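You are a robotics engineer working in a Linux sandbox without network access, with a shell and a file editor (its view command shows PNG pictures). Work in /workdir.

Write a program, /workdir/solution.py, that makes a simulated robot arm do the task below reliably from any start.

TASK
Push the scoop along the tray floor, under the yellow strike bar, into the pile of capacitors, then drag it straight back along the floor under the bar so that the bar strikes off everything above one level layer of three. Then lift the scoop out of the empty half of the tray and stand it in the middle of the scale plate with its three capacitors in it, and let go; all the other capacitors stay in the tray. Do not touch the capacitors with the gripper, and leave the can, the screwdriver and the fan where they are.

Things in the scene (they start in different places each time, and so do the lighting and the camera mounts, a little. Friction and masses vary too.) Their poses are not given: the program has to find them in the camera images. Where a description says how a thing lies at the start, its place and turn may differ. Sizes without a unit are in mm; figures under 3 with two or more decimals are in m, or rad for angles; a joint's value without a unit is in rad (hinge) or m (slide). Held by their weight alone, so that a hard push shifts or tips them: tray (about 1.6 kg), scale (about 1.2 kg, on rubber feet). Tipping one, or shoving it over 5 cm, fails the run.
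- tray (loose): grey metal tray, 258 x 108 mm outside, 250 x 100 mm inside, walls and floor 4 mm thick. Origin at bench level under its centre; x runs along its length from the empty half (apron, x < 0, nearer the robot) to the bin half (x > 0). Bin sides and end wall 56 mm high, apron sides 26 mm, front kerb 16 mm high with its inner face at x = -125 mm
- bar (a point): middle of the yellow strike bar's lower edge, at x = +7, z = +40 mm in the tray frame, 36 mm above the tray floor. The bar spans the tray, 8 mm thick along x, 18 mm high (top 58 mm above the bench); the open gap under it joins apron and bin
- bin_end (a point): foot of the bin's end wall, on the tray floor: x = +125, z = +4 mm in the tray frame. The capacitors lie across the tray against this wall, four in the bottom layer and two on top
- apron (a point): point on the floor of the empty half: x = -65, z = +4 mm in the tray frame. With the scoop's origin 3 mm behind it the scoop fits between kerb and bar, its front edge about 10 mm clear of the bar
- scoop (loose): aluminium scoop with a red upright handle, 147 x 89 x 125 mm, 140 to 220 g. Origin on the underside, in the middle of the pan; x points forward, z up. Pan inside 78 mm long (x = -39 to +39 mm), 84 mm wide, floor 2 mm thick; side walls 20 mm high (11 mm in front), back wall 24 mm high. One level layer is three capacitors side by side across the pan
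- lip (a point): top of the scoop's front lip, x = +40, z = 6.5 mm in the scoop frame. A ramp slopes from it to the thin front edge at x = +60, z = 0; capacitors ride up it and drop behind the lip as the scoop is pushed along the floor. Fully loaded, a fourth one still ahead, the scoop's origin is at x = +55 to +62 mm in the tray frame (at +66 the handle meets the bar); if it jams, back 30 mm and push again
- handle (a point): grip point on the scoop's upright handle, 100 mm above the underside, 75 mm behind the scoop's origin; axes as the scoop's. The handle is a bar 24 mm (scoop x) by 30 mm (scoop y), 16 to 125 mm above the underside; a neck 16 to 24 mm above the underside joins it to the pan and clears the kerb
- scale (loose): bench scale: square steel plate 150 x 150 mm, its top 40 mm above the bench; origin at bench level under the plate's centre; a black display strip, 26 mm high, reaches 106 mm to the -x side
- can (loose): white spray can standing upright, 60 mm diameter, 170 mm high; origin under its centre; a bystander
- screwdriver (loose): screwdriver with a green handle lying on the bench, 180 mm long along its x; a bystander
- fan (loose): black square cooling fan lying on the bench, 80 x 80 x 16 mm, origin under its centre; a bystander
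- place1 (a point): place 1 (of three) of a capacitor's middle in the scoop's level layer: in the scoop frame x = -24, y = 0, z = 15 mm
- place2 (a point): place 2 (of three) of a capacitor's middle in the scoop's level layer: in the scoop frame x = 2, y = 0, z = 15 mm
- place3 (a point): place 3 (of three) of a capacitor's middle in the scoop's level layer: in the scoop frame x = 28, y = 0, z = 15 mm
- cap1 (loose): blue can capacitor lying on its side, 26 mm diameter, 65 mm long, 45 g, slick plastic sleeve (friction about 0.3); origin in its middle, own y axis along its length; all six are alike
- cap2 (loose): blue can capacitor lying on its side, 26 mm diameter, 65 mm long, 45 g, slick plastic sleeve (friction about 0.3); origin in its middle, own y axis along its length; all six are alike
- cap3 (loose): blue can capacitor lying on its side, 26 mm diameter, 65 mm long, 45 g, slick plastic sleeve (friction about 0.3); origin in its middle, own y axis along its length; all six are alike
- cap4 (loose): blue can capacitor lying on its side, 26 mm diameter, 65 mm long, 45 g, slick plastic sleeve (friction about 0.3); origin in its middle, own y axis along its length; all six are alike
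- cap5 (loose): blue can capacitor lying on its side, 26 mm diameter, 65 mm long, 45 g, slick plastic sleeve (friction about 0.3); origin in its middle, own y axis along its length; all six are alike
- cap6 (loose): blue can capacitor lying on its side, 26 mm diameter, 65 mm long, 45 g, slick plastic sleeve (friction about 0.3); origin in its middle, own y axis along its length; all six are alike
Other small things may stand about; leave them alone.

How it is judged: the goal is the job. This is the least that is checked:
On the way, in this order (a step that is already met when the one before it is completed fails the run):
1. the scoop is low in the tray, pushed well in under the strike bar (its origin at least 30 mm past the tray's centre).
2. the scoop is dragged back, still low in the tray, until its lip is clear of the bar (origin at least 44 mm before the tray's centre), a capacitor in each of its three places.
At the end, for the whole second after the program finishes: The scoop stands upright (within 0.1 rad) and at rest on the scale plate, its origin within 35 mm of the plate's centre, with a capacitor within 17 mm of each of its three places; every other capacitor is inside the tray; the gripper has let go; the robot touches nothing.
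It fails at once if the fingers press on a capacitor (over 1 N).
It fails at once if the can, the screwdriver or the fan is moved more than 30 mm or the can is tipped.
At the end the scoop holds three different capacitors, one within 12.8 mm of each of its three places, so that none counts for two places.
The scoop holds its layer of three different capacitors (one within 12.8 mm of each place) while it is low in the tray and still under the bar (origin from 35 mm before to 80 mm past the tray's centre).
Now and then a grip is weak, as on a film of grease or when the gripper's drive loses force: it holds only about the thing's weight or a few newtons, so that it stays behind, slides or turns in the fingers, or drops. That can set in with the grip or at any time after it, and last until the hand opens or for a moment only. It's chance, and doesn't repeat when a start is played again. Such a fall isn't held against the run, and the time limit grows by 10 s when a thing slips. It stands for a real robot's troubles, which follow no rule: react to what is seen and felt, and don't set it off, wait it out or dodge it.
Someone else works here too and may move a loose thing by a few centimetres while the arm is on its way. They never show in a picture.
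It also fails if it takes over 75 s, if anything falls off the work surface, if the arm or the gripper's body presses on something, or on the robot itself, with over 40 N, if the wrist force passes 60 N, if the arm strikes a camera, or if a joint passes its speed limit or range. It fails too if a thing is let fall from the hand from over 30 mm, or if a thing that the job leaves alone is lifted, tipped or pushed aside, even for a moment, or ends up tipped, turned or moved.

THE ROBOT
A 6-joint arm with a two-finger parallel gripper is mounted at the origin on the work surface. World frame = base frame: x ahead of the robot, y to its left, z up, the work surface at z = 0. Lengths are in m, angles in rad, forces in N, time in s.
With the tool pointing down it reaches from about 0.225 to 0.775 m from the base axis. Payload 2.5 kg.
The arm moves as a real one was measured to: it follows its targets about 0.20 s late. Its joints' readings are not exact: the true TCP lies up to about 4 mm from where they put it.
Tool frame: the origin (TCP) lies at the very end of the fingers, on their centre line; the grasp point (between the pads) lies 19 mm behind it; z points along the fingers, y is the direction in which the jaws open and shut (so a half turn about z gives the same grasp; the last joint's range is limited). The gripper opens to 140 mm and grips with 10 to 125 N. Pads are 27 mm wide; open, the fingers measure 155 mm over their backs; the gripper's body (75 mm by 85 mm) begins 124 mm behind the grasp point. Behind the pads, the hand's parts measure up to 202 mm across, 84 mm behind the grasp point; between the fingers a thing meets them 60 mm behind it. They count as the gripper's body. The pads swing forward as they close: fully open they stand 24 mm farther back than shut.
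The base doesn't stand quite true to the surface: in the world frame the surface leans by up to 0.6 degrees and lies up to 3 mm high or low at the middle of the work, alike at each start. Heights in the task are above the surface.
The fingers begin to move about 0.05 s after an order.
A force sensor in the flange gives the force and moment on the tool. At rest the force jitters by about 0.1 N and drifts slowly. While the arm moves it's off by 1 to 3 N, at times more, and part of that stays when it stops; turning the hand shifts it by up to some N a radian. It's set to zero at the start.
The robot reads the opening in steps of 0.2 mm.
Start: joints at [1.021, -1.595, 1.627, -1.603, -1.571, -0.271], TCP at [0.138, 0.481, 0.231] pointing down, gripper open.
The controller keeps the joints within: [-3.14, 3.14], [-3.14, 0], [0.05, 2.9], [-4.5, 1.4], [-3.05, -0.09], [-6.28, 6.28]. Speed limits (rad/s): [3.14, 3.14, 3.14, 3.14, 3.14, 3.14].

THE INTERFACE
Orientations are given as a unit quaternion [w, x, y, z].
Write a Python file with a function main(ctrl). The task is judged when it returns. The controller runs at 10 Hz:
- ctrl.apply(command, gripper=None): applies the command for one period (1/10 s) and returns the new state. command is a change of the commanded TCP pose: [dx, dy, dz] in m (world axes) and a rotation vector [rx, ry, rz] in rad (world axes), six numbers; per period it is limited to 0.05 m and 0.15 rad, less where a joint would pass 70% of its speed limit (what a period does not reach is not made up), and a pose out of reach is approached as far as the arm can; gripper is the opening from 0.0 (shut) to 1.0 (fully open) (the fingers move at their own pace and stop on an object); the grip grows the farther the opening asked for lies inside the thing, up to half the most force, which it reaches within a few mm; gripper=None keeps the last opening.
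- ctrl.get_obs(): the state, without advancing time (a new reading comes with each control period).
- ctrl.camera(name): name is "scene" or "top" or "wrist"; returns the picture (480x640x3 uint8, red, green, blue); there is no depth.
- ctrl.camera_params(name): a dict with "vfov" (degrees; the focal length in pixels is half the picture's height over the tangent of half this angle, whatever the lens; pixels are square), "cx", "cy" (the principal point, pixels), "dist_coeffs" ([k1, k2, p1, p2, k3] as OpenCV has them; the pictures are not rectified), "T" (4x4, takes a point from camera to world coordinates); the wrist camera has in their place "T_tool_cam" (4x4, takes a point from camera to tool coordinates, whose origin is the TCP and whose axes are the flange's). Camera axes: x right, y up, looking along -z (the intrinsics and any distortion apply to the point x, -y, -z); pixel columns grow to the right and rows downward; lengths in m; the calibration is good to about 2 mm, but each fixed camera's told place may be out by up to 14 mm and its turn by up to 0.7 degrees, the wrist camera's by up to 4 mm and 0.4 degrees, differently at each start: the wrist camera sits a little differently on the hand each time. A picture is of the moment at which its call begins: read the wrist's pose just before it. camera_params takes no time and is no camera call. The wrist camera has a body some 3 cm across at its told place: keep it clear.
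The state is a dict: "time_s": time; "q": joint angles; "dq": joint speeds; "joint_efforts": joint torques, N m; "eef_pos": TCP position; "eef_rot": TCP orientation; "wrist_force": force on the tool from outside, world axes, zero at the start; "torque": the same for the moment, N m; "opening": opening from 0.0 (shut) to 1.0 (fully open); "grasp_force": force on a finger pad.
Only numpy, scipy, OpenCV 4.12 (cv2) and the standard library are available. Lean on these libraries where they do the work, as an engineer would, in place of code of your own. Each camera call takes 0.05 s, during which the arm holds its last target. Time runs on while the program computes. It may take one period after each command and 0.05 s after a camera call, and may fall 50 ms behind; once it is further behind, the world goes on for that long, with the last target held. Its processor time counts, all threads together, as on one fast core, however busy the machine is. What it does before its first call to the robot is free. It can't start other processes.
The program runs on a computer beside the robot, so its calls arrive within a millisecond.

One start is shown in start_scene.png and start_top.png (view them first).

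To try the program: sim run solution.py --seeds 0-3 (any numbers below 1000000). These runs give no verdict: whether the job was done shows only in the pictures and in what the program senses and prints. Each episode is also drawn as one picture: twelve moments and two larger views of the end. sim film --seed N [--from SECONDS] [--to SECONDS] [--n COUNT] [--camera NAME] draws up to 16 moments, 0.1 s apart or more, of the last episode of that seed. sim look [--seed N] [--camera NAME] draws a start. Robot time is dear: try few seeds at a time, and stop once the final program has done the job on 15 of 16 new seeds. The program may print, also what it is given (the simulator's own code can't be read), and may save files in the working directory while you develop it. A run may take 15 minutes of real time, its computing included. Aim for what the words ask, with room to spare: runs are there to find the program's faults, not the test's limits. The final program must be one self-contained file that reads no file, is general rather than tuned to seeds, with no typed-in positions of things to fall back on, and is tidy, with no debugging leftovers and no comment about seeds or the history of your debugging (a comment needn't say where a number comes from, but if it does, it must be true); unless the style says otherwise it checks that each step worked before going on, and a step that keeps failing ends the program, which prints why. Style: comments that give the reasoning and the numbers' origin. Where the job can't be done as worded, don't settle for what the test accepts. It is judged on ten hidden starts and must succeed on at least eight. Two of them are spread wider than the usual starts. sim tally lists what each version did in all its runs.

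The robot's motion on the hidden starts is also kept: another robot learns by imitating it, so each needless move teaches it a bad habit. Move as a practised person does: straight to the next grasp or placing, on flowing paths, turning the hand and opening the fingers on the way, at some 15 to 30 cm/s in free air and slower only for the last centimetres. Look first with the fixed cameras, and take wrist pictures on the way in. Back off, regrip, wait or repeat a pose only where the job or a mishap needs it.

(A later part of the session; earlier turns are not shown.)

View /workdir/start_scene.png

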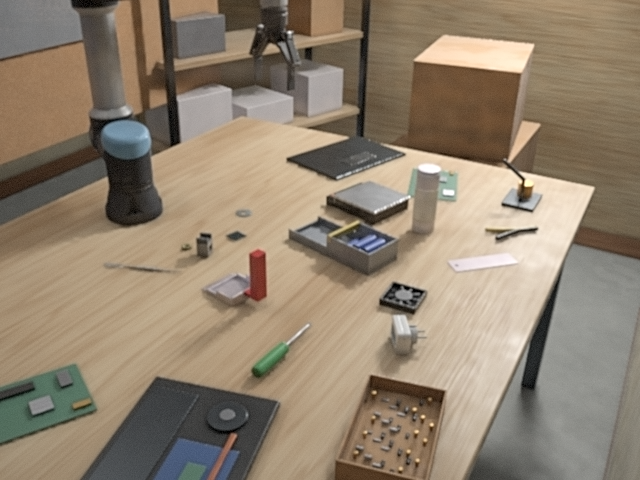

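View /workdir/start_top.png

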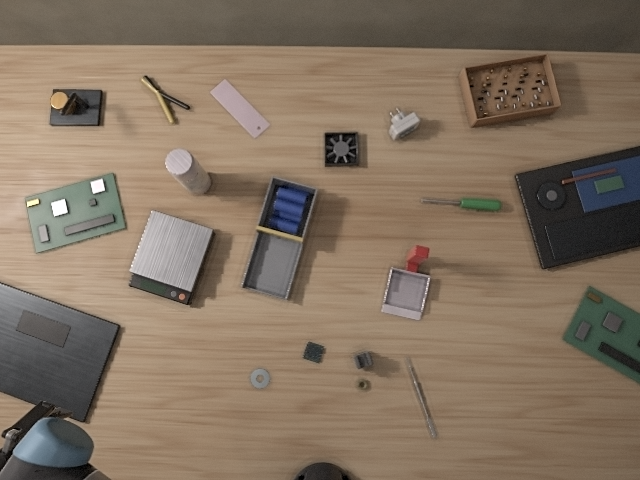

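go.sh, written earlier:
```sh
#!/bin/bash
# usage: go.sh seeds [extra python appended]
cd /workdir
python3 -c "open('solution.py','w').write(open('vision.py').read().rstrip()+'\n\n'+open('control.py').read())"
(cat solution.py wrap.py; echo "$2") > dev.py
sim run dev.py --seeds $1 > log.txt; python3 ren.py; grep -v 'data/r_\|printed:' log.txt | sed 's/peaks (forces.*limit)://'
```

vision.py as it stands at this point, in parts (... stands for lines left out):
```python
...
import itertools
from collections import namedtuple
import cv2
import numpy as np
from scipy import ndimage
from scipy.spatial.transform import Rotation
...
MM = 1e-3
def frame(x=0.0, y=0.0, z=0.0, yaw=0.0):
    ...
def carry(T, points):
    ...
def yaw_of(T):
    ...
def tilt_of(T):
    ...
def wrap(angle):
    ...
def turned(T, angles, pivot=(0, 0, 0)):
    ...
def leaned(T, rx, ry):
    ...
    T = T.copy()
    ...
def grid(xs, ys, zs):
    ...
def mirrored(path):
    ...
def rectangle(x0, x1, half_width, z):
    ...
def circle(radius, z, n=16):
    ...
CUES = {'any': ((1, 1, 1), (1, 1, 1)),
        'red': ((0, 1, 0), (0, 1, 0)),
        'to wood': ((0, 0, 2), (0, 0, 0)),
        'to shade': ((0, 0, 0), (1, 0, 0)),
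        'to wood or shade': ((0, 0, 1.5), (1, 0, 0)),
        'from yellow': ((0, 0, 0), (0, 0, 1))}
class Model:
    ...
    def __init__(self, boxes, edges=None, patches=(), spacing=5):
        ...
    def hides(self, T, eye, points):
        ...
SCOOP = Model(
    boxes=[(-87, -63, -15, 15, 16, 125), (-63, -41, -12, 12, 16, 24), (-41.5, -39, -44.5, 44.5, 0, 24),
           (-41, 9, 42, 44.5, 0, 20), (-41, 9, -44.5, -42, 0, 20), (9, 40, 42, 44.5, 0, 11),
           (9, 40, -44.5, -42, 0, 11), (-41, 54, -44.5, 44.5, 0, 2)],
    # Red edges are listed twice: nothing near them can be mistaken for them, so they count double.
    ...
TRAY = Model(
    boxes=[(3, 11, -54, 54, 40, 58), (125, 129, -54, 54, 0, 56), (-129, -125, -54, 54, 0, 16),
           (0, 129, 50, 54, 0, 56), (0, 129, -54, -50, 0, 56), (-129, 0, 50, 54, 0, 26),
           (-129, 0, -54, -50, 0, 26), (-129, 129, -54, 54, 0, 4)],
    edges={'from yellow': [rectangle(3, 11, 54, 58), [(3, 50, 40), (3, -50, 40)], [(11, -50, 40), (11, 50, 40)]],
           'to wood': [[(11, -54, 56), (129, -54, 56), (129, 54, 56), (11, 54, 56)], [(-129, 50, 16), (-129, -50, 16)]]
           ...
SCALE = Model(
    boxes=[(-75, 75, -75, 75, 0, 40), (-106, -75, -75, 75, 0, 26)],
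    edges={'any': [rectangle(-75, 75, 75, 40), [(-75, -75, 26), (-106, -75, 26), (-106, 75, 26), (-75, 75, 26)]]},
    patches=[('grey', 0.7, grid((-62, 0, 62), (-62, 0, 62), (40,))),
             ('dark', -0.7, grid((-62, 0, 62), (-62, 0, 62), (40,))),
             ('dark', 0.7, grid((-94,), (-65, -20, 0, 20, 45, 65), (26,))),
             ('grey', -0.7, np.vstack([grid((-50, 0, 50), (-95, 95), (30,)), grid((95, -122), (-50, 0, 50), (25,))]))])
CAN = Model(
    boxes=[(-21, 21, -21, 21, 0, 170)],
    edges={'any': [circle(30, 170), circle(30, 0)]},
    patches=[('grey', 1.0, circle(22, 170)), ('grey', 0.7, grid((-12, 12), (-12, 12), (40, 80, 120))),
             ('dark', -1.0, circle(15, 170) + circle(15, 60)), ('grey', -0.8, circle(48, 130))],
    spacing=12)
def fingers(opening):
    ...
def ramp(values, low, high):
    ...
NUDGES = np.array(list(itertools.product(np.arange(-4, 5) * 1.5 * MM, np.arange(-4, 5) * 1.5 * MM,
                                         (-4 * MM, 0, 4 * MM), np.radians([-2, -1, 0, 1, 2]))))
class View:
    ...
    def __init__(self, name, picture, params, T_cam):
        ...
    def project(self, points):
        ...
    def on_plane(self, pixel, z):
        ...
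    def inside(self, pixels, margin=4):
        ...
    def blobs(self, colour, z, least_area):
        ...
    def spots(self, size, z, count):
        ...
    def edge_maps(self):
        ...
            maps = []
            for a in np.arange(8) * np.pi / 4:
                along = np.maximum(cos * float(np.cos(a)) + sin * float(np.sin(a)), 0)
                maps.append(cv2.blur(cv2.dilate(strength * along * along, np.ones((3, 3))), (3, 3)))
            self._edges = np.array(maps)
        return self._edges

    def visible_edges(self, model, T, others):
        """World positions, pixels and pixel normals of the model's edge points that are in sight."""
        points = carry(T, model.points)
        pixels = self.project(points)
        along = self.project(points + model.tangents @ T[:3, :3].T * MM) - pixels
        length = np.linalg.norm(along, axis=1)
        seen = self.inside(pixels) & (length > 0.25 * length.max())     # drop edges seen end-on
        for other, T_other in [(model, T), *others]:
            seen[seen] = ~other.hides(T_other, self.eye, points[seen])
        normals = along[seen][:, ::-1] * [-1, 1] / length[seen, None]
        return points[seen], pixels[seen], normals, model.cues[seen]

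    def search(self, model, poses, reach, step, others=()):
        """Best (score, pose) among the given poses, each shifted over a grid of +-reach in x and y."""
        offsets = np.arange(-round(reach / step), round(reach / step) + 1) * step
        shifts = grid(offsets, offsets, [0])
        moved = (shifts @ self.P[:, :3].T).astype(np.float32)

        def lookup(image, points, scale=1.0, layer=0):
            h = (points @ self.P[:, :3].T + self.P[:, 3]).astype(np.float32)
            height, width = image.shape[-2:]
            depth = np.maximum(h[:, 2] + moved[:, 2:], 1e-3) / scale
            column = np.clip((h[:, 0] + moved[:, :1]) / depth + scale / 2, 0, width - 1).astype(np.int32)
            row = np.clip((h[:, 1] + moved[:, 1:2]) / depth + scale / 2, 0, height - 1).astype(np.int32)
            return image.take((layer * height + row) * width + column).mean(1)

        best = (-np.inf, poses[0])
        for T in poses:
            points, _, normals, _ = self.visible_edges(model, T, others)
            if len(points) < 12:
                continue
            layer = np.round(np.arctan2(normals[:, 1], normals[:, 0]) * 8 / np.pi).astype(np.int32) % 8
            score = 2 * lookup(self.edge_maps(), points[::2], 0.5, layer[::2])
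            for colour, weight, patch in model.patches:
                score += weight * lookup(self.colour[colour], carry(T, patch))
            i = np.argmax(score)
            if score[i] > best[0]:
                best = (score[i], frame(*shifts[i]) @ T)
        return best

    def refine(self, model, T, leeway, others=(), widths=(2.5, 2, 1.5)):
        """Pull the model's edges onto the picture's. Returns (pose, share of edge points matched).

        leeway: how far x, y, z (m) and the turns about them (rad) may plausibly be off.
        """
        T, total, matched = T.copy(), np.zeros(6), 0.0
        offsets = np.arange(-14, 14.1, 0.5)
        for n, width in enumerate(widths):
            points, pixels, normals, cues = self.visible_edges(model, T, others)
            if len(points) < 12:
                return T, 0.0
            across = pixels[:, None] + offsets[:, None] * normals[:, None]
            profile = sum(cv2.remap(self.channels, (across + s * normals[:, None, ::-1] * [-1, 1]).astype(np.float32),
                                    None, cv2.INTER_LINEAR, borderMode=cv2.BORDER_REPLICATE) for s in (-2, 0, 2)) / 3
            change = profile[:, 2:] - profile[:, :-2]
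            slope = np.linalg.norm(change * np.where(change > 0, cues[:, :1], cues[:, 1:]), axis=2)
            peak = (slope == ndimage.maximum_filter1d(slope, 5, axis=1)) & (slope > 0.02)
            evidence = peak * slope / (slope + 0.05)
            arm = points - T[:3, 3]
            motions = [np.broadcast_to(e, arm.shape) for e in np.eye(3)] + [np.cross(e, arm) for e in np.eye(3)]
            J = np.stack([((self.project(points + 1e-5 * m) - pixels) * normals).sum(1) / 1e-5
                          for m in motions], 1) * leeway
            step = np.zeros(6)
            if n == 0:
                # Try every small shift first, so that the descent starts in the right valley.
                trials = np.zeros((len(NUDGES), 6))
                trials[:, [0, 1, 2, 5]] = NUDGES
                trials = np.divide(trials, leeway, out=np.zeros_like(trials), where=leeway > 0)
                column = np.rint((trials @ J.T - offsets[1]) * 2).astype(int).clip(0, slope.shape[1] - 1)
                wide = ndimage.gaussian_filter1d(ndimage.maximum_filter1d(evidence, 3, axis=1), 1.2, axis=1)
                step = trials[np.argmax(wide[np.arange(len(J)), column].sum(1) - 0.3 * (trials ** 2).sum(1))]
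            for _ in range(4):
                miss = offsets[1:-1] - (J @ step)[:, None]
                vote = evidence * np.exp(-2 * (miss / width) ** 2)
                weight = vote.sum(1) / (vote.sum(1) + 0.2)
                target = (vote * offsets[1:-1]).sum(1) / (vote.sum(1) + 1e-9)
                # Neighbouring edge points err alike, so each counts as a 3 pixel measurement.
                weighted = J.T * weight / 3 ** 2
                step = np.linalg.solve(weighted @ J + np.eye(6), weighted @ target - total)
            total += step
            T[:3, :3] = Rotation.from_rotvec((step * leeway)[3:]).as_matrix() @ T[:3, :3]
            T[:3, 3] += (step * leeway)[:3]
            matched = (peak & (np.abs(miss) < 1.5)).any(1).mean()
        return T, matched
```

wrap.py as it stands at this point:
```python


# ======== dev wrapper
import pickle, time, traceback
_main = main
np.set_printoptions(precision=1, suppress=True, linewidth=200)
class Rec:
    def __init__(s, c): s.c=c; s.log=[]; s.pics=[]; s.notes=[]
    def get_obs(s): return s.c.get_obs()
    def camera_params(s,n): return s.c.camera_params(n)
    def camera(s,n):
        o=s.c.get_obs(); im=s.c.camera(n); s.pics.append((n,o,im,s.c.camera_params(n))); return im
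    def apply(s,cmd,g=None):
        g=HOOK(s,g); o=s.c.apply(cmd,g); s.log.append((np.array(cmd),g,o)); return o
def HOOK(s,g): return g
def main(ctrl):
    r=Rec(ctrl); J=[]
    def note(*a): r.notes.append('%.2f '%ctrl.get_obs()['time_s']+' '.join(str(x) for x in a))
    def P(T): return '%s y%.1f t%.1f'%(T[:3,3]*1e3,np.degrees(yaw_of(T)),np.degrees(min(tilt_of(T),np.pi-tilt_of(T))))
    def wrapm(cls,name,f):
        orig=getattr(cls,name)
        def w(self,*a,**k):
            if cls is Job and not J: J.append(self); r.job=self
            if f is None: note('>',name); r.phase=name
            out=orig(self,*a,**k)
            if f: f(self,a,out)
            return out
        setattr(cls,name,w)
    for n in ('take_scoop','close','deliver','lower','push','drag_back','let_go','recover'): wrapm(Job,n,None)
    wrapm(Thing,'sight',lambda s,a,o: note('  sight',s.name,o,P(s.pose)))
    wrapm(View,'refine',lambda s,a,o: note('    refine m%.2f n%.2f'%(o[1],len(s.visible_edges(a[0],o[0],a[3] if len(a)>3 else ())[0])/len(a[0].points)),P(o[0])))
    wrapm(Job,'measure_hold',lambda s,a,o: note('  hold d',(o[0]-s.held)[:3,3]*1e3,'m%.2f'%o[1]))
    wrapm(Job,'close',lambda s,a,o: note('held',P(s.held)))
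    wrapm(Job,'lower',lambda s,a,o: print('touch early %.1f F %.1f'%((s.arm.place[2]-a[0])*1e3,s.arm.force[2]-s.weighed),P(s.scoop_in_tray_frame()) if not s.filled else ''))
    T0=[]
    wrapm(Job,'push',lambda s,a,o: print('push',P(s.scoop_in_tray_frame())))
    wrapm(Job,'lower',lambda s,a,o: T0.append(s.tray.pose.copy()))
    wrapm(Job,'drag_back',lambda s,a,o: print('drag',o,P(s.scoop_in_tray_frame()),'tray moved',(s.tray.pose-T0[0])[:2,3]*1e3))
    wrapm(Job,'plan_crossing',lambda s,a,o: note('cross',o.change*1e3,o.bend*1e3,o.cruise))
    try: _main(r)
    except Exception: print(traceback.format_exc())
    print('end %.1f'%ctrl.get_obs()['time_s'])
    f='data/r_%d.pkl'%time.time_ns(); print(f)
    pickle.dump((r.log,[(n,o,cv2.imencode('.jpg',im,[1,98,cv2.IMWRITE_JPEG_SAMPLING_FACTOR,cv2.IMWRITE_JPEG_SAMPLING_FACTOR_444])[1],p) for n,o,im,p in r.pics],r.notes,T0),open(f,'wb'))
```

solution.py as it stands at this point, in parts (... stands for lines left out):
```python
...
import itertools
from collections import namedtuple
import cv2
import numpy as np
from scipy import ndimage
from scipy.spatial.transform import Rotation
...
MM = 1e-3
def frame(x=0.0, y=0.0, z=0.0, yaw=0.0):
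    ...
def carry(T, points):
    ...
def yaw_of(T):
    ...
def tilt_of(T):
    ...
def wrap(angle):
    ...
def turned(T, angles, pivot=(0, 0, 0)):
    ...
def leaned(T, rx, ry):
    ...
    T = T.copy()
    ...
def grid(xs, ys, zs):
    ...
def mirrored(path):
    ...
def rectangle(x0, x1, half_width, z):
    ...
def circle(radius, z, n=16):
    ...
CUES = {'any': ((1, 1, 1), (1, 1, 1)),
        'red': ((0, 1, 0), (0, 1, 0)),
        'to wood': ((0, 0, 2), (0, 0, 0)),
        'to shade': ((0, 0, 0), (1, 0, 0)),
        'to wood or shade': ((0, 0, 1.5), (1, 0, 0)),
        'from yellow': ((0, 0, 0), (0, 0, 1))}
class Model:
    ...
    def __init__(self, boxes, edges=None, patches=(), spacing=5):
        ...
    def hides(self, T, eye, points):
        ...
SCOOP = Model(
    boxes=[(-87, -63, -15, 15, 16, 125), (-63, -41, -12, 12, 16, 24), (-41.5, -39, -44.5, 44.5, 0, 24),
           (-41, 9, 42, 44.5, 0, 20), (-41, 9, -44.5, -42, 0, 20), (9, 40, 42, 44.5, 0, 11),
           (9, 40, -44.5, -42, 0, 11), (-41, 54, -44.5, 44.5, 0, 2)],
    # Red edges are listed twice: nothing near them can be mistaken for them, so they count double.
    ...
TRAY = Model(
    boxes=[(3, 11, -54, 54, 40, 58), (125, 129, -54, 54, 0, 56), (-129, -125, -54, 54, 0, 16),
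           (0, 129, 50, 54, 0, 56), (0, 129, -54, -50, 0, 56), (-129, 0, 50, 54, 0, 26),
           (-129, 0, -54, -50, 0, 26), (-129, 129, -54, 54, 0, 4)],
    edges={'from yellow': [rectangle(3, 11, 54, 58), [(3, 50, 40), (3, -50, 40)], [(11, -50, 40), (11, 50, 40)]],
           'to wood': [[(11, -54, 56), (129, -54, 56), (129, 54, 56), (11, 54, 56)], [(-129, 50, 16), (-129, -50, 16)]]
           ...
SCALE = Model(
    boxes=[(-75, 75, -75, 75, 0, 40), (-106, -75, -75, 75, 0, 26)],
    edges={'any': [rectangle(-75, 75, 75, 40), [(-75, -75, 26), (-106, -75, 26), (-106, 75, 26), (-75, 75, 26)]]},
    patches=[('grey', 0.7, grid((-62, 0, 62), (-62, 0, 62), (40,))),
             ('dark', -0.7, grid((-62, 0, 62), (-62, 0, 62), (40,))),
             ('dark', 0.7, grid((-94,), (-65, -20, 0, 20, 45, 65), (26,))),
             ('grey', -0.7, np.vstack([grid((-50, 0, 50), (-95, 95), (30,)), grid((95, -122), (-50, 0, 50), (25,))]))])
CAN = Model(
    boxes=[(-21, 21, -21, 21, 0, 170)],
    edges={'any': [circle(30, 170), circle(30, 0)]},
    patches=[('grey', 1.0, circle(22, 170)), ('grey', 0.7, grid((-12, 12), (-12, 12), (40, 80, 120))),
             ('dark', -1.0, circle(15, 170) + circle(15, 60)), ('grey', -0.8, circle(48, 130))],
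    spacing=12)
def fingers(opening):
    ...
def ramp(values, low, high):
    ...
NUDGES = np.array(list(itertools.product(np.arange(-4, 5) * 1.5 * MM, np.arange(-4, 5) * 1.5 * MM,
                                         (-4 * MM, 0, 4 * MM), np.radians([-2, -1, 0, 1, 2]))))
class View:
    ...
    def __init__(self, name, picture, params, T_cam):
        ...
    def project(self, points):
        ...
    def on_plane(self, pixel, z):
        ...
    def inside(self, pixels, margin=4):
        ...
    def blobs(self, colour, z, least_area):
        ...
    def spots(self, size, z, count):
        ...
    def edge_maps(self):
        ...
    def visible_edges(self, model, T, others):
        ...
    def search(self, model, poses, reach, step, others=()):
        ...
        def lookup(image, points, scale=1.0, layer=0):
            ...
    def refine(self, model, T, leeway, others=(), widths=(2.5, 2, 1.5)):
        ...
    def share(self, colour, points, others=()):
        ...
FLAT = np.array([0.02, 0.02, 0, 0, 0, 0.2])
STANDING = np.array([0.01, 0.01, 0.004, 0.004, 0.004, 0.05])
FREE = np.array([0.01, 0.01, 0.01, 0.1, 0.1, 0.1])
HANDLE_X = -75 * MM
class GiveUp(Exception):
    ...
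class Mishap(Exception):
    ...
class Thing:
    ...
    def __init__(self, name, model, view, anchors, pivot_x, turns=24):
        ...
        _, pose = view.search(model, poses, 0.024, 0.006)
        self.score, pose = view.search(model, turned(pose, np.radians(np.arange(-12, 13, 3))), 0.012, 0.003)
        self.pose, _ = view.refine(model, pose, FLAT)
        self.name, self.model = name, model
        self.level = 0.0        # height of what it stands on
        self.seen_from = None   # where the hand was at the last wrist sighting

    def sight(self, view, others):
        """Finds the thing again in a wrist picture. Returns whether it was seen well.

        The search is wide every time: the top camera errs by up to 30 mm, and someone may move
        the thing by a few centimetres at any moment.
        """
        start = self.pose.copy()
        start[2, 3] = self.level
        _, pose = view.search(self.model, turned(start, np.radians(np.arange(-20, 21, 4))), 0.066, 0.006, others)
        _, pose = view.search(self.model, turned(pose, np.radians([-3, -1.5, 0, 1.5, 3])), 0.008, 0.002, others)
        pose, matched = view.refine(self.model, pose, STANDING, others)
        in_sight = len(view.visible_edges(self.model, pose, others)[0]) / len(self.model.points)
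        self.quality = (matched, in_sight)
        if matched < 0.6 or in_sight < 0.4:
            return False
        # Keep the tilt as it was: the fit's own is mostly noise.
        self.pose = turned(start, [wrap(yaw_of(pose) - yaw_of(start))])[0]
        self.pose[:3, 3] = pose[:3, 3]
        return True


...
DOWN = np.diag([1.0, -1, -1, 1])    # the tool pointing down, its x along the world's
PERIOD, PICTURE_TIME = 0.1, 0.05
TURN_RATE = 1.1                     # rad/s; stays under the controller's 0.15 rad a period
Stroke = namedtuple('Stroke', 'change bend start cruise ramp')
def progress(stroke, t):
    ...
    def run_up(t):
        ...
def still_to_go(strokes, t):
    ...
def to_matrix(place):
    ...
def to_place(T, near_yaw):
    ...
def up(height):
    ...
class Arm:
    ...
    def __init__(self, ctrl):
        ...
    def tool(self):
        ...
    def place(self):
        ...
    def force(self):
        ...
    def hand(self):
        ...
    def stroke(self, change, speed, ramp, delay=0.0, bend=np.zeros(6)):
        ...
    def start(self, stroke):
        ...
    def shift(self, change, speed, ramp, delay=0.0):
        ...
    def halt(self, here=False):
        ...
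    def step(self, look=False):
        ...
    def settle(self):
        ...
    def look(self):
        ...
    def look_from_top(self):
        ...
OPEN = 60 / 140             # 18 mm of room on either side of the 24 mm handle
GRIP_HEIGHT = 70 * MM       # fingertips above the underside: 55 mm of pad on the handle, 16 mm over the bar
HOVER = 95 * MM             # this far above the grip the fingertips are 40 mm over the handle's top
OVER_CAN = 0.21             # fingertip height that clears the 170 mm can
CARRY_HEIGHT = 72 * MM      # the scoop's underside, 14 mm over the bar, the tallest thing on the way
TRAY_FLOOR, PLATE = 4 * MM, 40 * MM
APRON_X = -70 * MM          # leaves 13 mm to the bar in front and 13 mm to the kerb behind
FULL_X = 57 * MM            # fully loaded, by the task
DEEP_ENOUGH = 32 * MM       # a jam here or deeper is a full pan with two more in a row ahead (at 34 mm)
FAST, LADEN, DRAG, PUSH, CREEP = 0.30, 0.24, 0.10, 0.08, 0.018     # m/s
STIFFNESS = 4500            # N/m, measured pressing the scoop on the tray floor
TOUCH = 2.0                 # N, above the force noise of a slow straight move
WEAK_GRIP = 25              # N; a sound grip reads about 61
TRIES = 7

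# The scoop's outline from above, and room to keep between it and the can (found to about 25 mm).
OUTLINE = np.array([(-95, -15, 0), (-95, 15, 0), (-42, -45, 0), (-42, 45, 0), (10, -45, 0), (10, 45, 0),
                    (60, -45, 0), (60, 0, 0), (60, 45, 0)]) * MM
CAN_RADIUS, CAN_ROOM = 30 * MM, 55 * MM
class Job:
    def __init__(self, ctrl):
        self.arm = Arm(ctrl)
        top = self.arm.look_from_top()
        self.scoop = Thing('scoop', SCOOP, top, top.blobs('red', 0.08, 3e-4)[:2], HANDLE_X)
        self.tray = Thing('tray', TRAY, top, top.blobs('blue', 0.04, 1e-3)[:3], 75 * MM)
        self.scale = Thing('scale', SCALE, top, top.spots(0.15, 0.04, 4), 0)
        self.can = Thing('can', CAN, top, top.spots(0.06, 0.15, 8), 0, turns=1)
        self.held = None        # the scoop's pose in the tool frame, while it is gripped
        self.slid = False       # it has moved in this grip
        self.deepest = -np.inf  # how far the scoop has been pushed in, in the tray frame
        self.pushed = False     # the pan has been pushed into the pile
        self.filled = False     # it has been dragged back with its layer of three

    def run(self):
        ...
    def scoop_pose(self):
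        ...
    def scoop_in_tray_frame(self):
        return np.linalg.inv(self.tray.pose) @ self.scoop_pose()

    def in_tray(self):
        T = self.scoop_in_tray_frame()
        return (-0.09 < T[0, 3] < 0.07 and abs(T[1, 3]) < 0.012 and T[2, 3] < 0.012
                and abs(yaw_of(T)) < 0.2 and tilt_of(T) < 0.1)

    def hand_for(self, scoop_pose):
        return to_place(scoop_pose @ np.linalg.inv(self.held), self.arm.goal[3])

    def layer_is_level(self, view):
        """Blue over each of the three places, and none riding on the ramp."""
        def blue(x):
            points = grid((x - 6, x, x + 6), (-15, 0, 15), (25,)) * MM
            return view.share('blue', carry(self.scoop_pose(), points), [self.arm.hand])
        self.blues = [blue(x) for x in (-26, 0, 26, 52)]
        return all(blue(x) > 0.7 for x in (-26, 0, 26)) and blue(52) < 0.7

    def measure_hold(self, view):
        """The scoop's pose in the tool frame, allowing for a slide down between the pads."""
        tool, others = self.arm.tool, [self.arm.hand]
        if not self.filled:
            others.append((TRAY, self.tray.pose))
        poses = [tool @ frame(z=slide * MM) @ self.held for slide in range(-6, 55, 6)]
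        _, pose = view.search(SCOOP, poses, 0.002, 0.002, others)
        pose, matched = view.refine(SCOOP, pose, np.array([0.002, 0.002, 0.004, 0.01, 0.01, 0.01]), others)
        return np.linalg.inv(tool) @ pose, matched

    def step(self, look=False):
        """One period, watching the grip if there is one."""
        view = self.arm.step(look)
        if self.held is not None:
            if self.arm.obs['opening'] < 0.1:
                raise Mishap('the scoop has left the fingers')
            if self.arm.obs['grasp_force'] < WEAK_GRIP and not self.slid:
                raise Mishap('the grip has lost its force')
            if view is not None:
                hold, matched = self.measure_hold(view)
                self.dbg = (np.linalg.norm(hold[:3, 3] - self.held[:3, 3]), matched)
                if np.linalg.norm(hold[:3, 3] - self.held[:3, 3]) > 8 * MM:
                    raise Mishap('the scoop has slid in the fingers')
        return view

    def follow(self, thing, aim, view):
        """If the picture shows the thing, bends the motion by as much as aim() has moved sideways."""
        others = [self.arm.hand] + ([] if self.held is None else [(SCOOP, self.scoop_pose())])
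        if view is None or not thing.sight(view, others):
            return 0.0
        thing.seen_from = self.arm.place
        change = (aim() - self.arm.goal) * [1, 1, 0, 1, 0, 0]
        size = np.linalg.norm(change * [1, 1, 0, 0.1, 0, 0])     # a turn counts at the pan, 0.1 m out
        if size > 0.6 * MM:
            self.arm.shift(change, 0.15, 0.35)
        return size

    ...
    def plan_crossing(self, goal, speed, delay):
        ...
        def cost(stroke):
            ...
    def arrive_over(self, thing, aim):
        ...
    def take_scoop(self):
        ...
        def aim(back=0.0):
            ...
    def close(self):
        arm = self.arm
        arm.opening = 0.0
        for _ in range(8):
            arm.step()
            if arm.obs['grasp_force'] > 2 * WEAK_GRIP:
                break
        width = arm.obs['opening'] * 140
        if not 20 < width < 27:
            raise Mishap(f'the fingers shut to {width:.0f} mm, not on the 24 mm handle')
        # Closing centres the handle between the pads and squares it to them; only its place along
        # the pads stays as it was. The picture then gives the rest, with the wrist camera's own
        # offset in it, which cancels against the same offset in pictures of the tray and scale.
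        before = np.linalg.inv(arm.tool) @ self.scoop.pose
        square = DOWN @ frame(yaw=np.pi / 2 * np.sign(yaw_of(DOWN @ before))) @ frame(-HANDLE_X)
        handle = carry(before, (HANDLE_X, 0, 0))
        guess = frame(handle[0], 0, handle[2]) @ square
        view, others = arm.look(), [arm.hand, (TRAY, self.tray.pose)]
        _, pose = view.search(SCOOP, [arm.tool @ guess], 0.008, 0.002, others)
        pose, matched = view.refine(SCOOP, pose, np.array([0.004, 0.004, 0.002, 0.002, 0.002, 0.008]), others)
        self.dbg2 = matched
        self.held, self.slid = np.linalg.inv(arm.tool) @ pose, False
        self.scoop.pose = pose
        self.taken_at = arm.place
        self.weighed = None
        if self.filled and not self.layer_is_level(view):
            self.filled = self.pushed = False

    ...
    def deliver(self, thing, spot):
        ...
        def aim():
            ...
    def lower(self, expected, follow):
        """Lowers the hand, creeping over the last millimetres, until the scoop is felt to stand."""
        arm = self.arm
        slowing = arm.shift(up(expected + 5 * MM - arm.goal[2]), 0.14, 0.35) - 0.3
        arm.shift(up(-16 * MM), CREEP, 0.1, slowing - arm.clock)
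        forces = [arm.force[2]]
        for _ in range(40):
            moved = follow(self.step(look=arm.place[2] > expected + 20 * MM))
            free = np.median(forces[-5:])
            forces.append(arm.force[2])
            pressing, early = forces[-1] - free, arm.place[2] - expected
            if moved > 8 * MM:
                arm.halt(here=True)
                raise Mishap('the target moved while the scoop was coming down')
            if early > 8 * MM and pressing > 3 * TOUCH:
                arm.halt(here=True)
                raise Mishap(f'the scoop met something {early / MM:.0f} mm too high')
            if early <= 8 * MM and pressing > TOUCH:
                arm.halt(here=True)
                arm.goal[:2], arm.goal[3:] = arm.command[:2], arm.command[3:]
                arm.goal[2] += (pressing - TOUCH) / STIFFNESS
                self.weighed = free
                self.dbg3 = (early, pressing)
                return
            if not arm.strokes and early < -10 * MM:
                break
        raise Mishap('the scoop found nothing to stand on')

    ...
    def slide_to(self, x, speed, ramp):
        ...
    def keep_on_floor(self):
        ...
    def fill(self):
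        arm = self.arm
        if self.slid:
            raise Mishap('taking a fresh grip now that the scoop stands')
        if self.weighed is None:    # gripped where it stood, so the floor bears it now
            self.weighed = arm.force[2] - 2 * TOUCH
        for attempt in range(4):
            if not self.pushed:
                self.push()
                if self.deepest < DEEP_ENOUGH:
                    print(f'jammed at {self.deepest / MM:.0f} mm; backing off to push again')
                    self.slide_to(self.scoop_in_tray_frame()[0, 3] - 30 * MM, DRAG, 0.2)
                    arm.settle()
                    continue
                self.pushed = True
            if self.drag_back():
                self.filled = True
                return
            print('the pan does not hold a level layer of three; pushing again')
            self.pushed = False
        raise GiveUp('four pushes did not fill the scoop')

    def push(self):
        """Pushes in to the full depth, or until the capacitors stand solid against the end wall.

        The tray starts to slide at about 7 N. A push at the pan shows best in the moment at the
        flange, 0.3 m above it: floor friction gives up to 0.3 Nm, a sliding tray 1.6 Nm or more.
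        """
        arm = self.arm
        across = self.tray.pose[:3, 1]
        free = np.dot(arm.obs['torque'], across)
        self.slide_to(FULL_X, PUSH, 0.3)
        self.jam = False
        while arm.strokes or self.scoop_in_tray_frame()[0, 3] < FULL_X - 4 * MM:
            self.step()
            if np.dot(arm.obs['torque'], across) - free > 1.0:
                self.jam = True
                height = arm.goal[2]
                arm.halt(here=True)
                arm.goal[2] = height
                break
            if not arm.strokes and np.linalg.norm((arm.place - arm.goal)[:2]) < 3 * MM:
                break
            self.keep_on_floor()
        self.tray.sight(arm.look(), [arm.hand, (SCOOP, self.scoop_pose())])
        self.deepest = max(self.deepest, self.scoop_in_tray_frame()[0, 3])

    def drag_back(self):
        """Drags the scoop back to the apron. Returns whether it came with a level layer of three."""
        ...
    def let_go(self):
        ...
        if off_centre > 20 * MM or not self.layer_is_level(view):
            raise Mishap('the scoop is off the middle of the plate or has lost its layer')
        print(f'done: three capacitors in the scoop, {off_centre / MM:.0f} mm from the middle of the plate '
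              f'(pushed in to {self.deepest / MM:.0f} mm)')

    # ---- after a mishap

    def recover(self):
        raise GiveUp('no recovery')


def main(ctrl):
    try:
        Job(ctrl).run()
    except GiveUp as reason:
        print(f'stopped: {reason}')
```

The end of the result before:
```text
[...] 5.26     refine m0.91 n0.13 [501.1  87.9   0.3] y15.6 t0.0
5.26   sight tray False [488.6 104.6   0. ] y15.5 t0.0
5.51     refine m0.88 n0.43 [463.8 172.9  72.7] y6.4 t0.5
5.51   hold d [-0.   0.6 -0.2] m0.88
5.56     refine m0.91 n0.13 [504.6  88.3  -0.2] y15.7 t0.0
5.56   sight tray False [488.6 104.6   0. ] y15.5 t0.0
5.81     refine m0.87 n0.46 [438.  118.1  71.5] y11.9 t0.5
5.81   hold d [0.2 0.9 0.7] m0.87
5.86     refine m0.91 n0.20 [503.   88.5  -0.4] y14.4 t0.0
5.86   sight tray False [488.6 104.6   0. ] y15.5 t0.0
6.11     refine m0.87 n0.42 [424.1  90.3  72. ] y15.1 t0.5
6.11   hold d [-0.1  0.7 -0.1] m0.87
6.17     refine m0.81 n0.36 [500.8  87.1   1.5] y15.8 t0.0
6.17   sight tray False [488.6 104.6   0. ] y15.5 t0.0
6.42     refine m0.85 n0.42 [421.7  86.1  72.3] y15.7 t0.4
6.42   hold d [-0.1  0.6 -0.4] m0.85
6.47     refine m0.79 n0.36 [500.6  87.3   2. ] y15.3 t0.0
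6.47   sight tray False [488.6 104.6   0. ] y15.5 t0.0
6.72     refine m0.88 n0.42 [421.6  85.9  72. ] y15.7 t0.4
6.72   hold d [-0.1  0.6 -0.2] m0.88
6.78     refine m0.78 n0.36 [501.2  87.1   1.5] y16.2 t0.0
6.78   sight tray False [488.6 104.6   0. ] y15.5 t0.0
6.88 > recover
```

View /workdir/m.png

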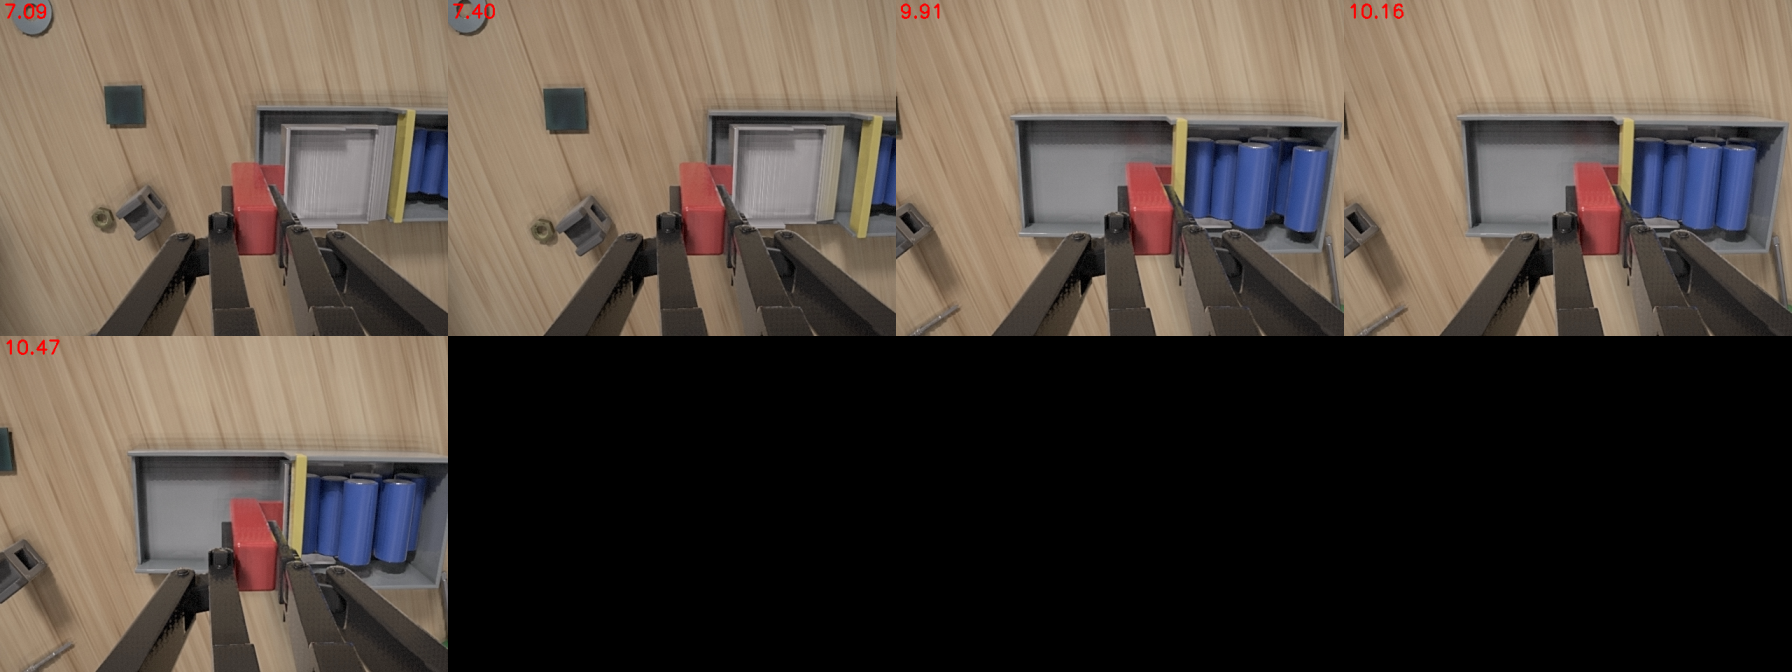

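```bash
cd /workdir; python3 - <<'E'
s=open('vision.py').read()
s=s.replace("score = 2 * lookup(self.edge_maps(), points[::2], 0.5, layer[::2])","some = np.linspace(0, len(points) - 1, min(len(points), 50)).astype(int)\n            score = 2 * lookup(self.edge_maps(), points[some], 0.5, layer[some])")
s=s.replace("points, _, normals, _ = self.visible_edges(model, T, others)","points, _, normals, _ = self.visible_edges(model, T, others, stride=2)")
s=s.replace("def visible_edges(self, model, T, others):","def visible_edges(self, model, T, others, stride=1):")
s=s.replace("points = carry(T, model.points)\n","points = carry(T, model.points[::stride])\n").replace("points + model.tangents @","points + model.tangents[::stride] @").replace("model.cues[seen]","model.cues[::stride][seen]")
s=s.replace("""        best = (-np.inf, poses[0])
""","""        best = (-np.inf, poses[0])
""")
s=s.replace("column = np.rint((trials @ J.T - offsets[1]) * 2).astype(int).clip(0, slope.shape[1] - 1)","column = np.rint((trials @ J[::2].T - offsets[1]) * 2).astype(int).clip(0, slope.shape[1] - 1)")
s=s.replace("step = trials[np.argmax(wide[np.arange(len(J)), column].sum(1) - 0.3 * (trials ** 2).sum(1))]","support = wide.take(np.arange(0, len(J), 2) * slope.shape[1] + column).sum(1)\n                step = trials[np.argmax(support - 0.15 * (trials ** 2).sum(1))]")
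open('vision.py','w').write(s)

s=open('control.py').read()
def rep(a,b):
    global s
    assert a in s,a
    s=s.replace(a,b)
rep('''        self.quality = (matched, in_sight)
        if matched < 0.6 or in_sight < 0.4:
''','''        colour, _, patch = self.model.patches[0]
        if matched < 0.55 or in_sight < 0.25 or view.share(colour, carry(pose, patch), others) < 0.5:
''')
rep('''    def sight(self, view, others):''','''    def sight(self, view, others, reach=0.066):''')
rep("np.radians(np.arange(-20, 21, 4))), 0.066, 0.006, others)","np.radians(np.arange(-20, 21, 5))), reach, 0.006, others)")
rep("np.radians([-3, -1.5, 0, 1.5, 3])), 0.008, 0.002","np.radians([-2, 0, 2])), 0.006, 0.002")
rep("CREEP = 0.30, 0.24, 0.10, 0.08, 0.018","CREEP = 0.30, 0.24, 0.10, 0.08, 0.011")
rep('''        slowing = arm.shift(up(expected + 5 * MM - arm.goal[2]), 0.14, 0.35) - 0.3
        arm.shift(up(-16 * MM), CREEP, 0.1, slowing - arm.clock)
''','''        # The arm presses with its stiffness times the command's lead, so the quick stroke ends
        # short of the expected touch (good to about 3 mm) and the arm catches up while creeping.
        there = arm.shift(up(expected + 3 * MM - arm.goal[2]), 0.15, 0.35)
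        arm.shift(up(-14 * MM), CREEP, 0.1, there - arm.clock)
''')
rep('''                arm.goal[2] += (pressing - TOUCH) / STIFFNESS
''','''                arm.goal[2] += 0.04 * MM * pressing - TOUCH / STIFFNESS    # the joints give 0.04 mm a newton
''')
rep('''                self.dbg3 = (early, pressing)
''','')
rep('''        self.dbg2 = matched
''','')
rep("pose, matched = view.refine(SCOOP, pose, np.array([0.004,","pose, _ = view.refine(SCOOP, pose, np.array([0.004,")
rep('''        self.blues = [blue(x) for x in (-26, 0, 26, 52)]
''','')
a=s.index("    def measure_hold"); b=s.index("    def follow")
s=s[:a]+'''    def measure_hold(self, view):
        """The scoop's pose in the tool frame, allowing for a slide down between the pads."""
        tool, others = self.arm.tool, [self.arm.hand]
        poses = [tool @ frame(z=slide * MM) @ self.held for slide in range(0, 55, 6)]
        _, pose = view.search(SCOOP, poses, 0, 1, others)
        pose, matched = view.refine(SCOOP, pose, np.array([0.002, 0.002, 0.004, 0.01, 0.01, 0.01]), others, (2.5, 1.5))
        return np.linalg.inv(tool) @ pose, matched

    def step(self, look=False):
        """One period, watching the grip if there is one."""
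        arm = self.arm
        view = arm.step(look)
        if self.held is None:
            return view
        if arm.obs['opening'] < 0.1:
            raise Mishap('the scoop has left the fingers')
        if arm.obs['grasp_force'] < WEAK_GRIP:
            self.unsound = True
            # Between two resting places the best thing is to go on and set it down soon.
            if self.in_tray() or self.over_last_rest():
                raise Mishap('the grip has lost its force')
        # Standing in the tray it cannot slide down, and the bar and the pile hide its edges.
        if view is not None and not self.in_tray():
            hold, matched = self.measure_hold(view)
            if np.linalg.norm((hold - self.held)[:3, 3]) > 7 * MM or matched < 0.4:
                self.unsound = True
                raise Mishap('the scoop has moved in the fingers')
        return view

'''+s[b:]
rep('''    def hand_for(''','''    def over_last_rest(self):
        """Whether the hand is bound no farther than straight over where the scoop last stood."""
        return np.hypot(*(self.arm.command - self.rested)[:2]) < 5 * MM

    def hand_for(''')
rep("self.slid = False       # it has moved in this grip","self.unsound = False    # this grip has been weak, or the scoop has moved in it\n        self.rested = None      # the hand's place when the scoop last stood on something\n        self.weighed = None     # the vertical force reading with the scoop just off the floor")
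rep("self.held, self.slid = np","self.held, self.unsound = np")
rep('''        self.taken_at = arm.place
        self.weighed = None
''','''        self.rested, self.weighed = arm.goal.copy(), free - SCOOP_WEIGHT
''')
rep('''        arm.opening = 0.0
''','''        free = arm.force[2]
        arm.opening = 0.0
''')
rep("TRIES = 7","SCOOP_WEIGHT = 1.8          # N, the middle of its range\nTRIES = 8")
rep("                self.weighed = free\n","                self.rested, self.weighed = arm.goal.copy(), free\n")
rep('''        if self.slid:
            raise Mishap('taking a fresh grip now that the scoop stands')
        if self.weighed is None:    # gripped where it stood, so the floor bears it now
            self.weighed = arm.force[2] - 2 * TOUCH
        for attempt in range(4):''','''        if self.unsound:
            raise Mishap('the grip is unsound; taking a fresh one now that the scoop stands')
        for _ in range(4):''')
rep('''                self.filled = True
''','''                self.filled, self.rested = True, arm.goal.copy()
''')
a=s.index("    def push"); b=s.index("        self.tray.sight(arm.look()")
s=s[:a]+'''    def push(self):
        """Pushes in to the full depth, or until the capacitors stand solid against the end wall.

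        The tray starts to slide at about 7 N. A push at the pan shows best in the moment at the
        flange, 0.3 m above it: floor friction gives up to 0.5 Nm, a sliding tray 1.6 Nm or more.
        So does knocking a capacitor, but only for one reading.
        """
        arm = self.arm
        across = self.tray.pose[:3, 1]
        self.slide_to(FULL_X, PUSH, 0.3)
        moments = []
        while arm.strokes or np.hypot(*(arm.place - arm.goal)[:2]) > 3 * MM:
            self.step()
            moments.append(np.dot(arm.obs['torque'], across))
            # The first readings, with the scoop still short of the pile, are the baseline.
            if len(moments) > 4 and min(moments[-2:]) - np.median(moments[1:6]) > 1.0:
                height = arm.goal[2]
                arm.halt(here=True)
                arm.goal[2] = height
                break
            self.keep_on_floor()
'''+s[b:]
a=s.index("    def recover"); b=s.index("def main")
s=s[:a]+'''    def recover(self):
        """Stops, works out where the scoop is, and leaves things so that run() can go on."""
        arm = self.arm
        arm.halt()
        arm.step()
        arm.step()
        if self.held is not None and arm.obs['opening'] > 0.1:
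            if not self.in_tray():
                if not self.unsound:
                    return
                self.remeasure_hold()
            if not self.in_tray():
                if not self.over_last_rest():
                    return      # it hangs in the fingers on the way: carry on with it as it hangs
                self.put_back()
        if self.held is not None:
            self.scoop.pose = self.scoop_pose()
        self.held, arm.opening = None, OPEN
        for _ in range(3):
            arm.step()
        self.find_scoop()

    def remeasure_hold(self):
        """Finds how the scoop hangs after it slid or turned in the fingers."""
        arm = self.arm
        view = arm.look()
        hold, matched = self.measure_hold(view)
        if matched < 0.6:
            pads = arm.tool @ frame(z=-19 * MM)
            angles = np.radians(np.arange(-24, 25, 8))
            poses = [leaned(pads, rx, ry) @ frame(z=(19 + slide) * MM) @ self.held
                     for rx in angles for ry in angles for slide in range(0, 50, 8)]
            _, pose = view.search(SCOOP, poses, 0.004, 0.004, [arm.hand])
            for _ in range(2):
                pose, _ = view.refine(SCOOP, pose, FREE, [arm.hand])
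            hold = np.linalg.inv(arm.tool) @ pose
        self.held = hold

    def put_back(self):
        """Lowers the scoop onto where it last stood, unless it is there already."""
        arm = self.arm
        gap = self.scoop_pose()[2, 3] - self.rest_level
        if gap > 4 * MM:
            arm.shift(up(2 * MM - gap), 0.15, 0.3)
            arm.settle()

    def find_scoop(self):
        """Finds the loose scoop: from where the hand is if it can, else from higher up."""
        arm, scoop = self.arm, self.scoop
        for height in (0, OVER_CAN + 0.02, OVER_CAN + 0.10):
            if height > arm.goal[2]:
                arm.shift(up(height - arm.goal[2]), FAST, 0.3)
                arm.settle()
            view = arm.look()
            pose, matched = self.fit_fallen(view, [arm.hand], yaw_of(scoop.pose))
            if matched > 0.6:
                scoop.pose, scoop.level = pose, pose[2, 3]
                return
        raise GiveUp('the scoop cannot be found standing anywhere near; it may have fallen over')

    def fit_fallen(self, view, others, yaw):
        """Best fit of a scoop that stands on the bench, tray or scale, or leans on one of them."""
        anchors = view.blobs('red', 0.09, 2e-4)[:1]
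        if not anchors:
            return None, 0
        poses = [frame(*anchors[0][:2], z, yaw + turn) @ frame(-HANDLE_X)
                 for z in (0, 0.02, 0.04) for turn in np.radians(np.arange(-60, 61, 6))]
        _, pose = view.search(SCOOP, poses, 0.04, 0.005, others)
        _, pose = view.search(SCOOP, [frame(z=z) @ T for z in np.arange(-2, 3) * 0.005
                                      for T in turned(pose, np.radians([-3, 0, 3]))], 0.008, 0.002, others)
        best = view.refine(SCOOP, pose, STANDING, others)
        if best[1] < 0.7:
            angles = np.radians(np.arange(-32, 33, 8))
            poses = [frame(*anchors[0][:2], z) @ leaned(frame(yaw=yaw + turn), rx, ry) @ frame(-HANDLE_X, 0, -0.08)
                     for z in (0.08, 0.10, 0.12) for turn in np.radians([-20, -10, 0, 10, 20])
                     for rx in angles for ry in angles]
            _, pose = view.search(SCOOP, poses, 0.018, 0.006, others)
            for _ in range(3):
                pose, matched = view.refine(SCOOP, pose, FREE, others)
            if matched > best[1] + 0.05:
                best = pose, matched
        return best


'''+s[b:]
rep("self.rested, self.weighed = arm.goal.copy(), free - SCOOP_WEIGHT","self.rested, self.weighed = arm.goal.copy(), free - SCOOP_WEIGHT\n        self.rest_level = pose[2, 3]")
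rep("self.filled, self.rested = True, arm.goal.copy()","self.filled, self.rested = True, arm.goal.copy()\n                self.rest_level = self.scoop_pose()[2, 3]")
open('control.py','w').write(s)
E
sed -i "s/note('    refine m%.2f n%.2f'%(o\[1\],len(s.visible_edges(a\[0\],o\[0\],a\[3\] if len(a)>3 else ())\[0\])\/len(a\[0\].points))/note('    refine m%.2f'%o[1]/" wrap.py; ./go.sh 0-3
```

```text
seed 0: ran (18.28 s, 0.43 s of it while the program computed)
   {'wrist_N': 14.31, 'joint_speed': 0.36}
    7.1 s: the target moved while the scoop was coming down
    touch early 1.8 F 9.3 [-69.5   0.6   7. ] y0.2 t0.0
    push [52.4  1.1 14.7] y-0.1 t0.0
    drag True [-62.9  -0.4   6.6] y-0.3 t0.0 tray moved [ 0.7 -0.1]
    touch early 4.7 F 11.4 
    done: three capacitors in the scoop, 1 mm from the middle of the plate (pushed in to 52 mm)
    end 16.9
seed 1: ran (17.72 s, 0.38 s of it while the program computed)
   {'wrist_N': 13.86, 'joint_speed': 0.4}
    touch early -0.8 F 8.8 [-70.    0.    5.2] y0.0 t0.0
    push [56.  -0.   1.8] y0.1 t0.0
    drag True [-63.7  -0.7   3.6] y-0.3 t0.0 tray moved [0.4 0.6]
    touch early 3.9 F 4.1 
    done: three capacitors in the scoop, 2 mm from the middle of the plate (pushed in to 56 mm)
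    end 16.3
seed 2: ran (32.01 s, 0.71 s of it while the program computed)
   {'wrist_N': 13.29, 'joint_speed': 0.33}; upsets: ['scoop was moved 19 mm at 3.5 s']
    3.6 s: the handle is not where the fingers were going
    7.6 s: the scoop has moved in the fingers
    touch early -0.5 F 5.7 [-69.7   0.    3.1] y-0.0 t0.0
    10.6 s: the grip is unsound; taking a fresh one now that the scoop stands
    push [54.4  0.9 -4. ] y0.1 t0.2
    drag True [-62.7   1.4  -7.6] y0.6 t0.2 tray moved [-0.3  0.1]
    21.9 s: the scoop found nothing to stand on
    touch early -7.0 F 2.4 
    25.6 s: the scoop is not standing as it was put
    touch early 1.5 F 2.7 
    done: three capacitors in the scoop, 2 mm from the middle of the plate (pushed in to 54 mm)
    end 30.5
seed 3: ran (17.05 s, 1.4 s of it while the program computed)
   {'wrist_N': 8.68, 'joint_speed': 0.49}; upsets: ['scoop was moved 25 mm at 1.5 s']
    7.9 s: the scoop has moved in the fingers
    push [56.1 -0.1  1. ] y0.0 t0.1
    Traceback (most recent call last):
      File "/workdir/dev.py", line 1044, in main
        try: _main(r)
             ~~~~~^^^
      File "/workdir/dev.py", line 1002, in main
        Job(ctrl).run()
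        ~~~~~~~~~~~~~^^
      File "/workdir/dev.py", line 591, in run
        self.fill()
        ~~~~~~~~~^^
      File "/workdir/dev.py", line 845, in fill
        if self.drag_back():
           ~~~~~~~~~~~~~~^^
      File "/workdir/dev.py", line 1030, in w
        if f: f(self,a,out)
              ~^^^^^^^^^^^^
      File "/workdir/dev.py", line 1042, in <lambda>
        wrapm(Job,'drag_back',lambda s,a,o: print('drag',o,P(s.scoop_in_tray_frame()),'tray moved',(s.tray.pose-T0[0])[:2,3]*1e3))
                                                                                                                ~~^^^
    IndexError: list index out of range
    
    end 15.7
seed 0 drawn, picture: /workdir/pics/film_31_0.png
seed 1 drawn, picture: /workdir/pics/film_31_1.png
seed 2 drawn, picture: /workdir/pics/film_31_2.png
seed 3 drawn, picture: /workdir/pics/film_31_3.png
4 run
```

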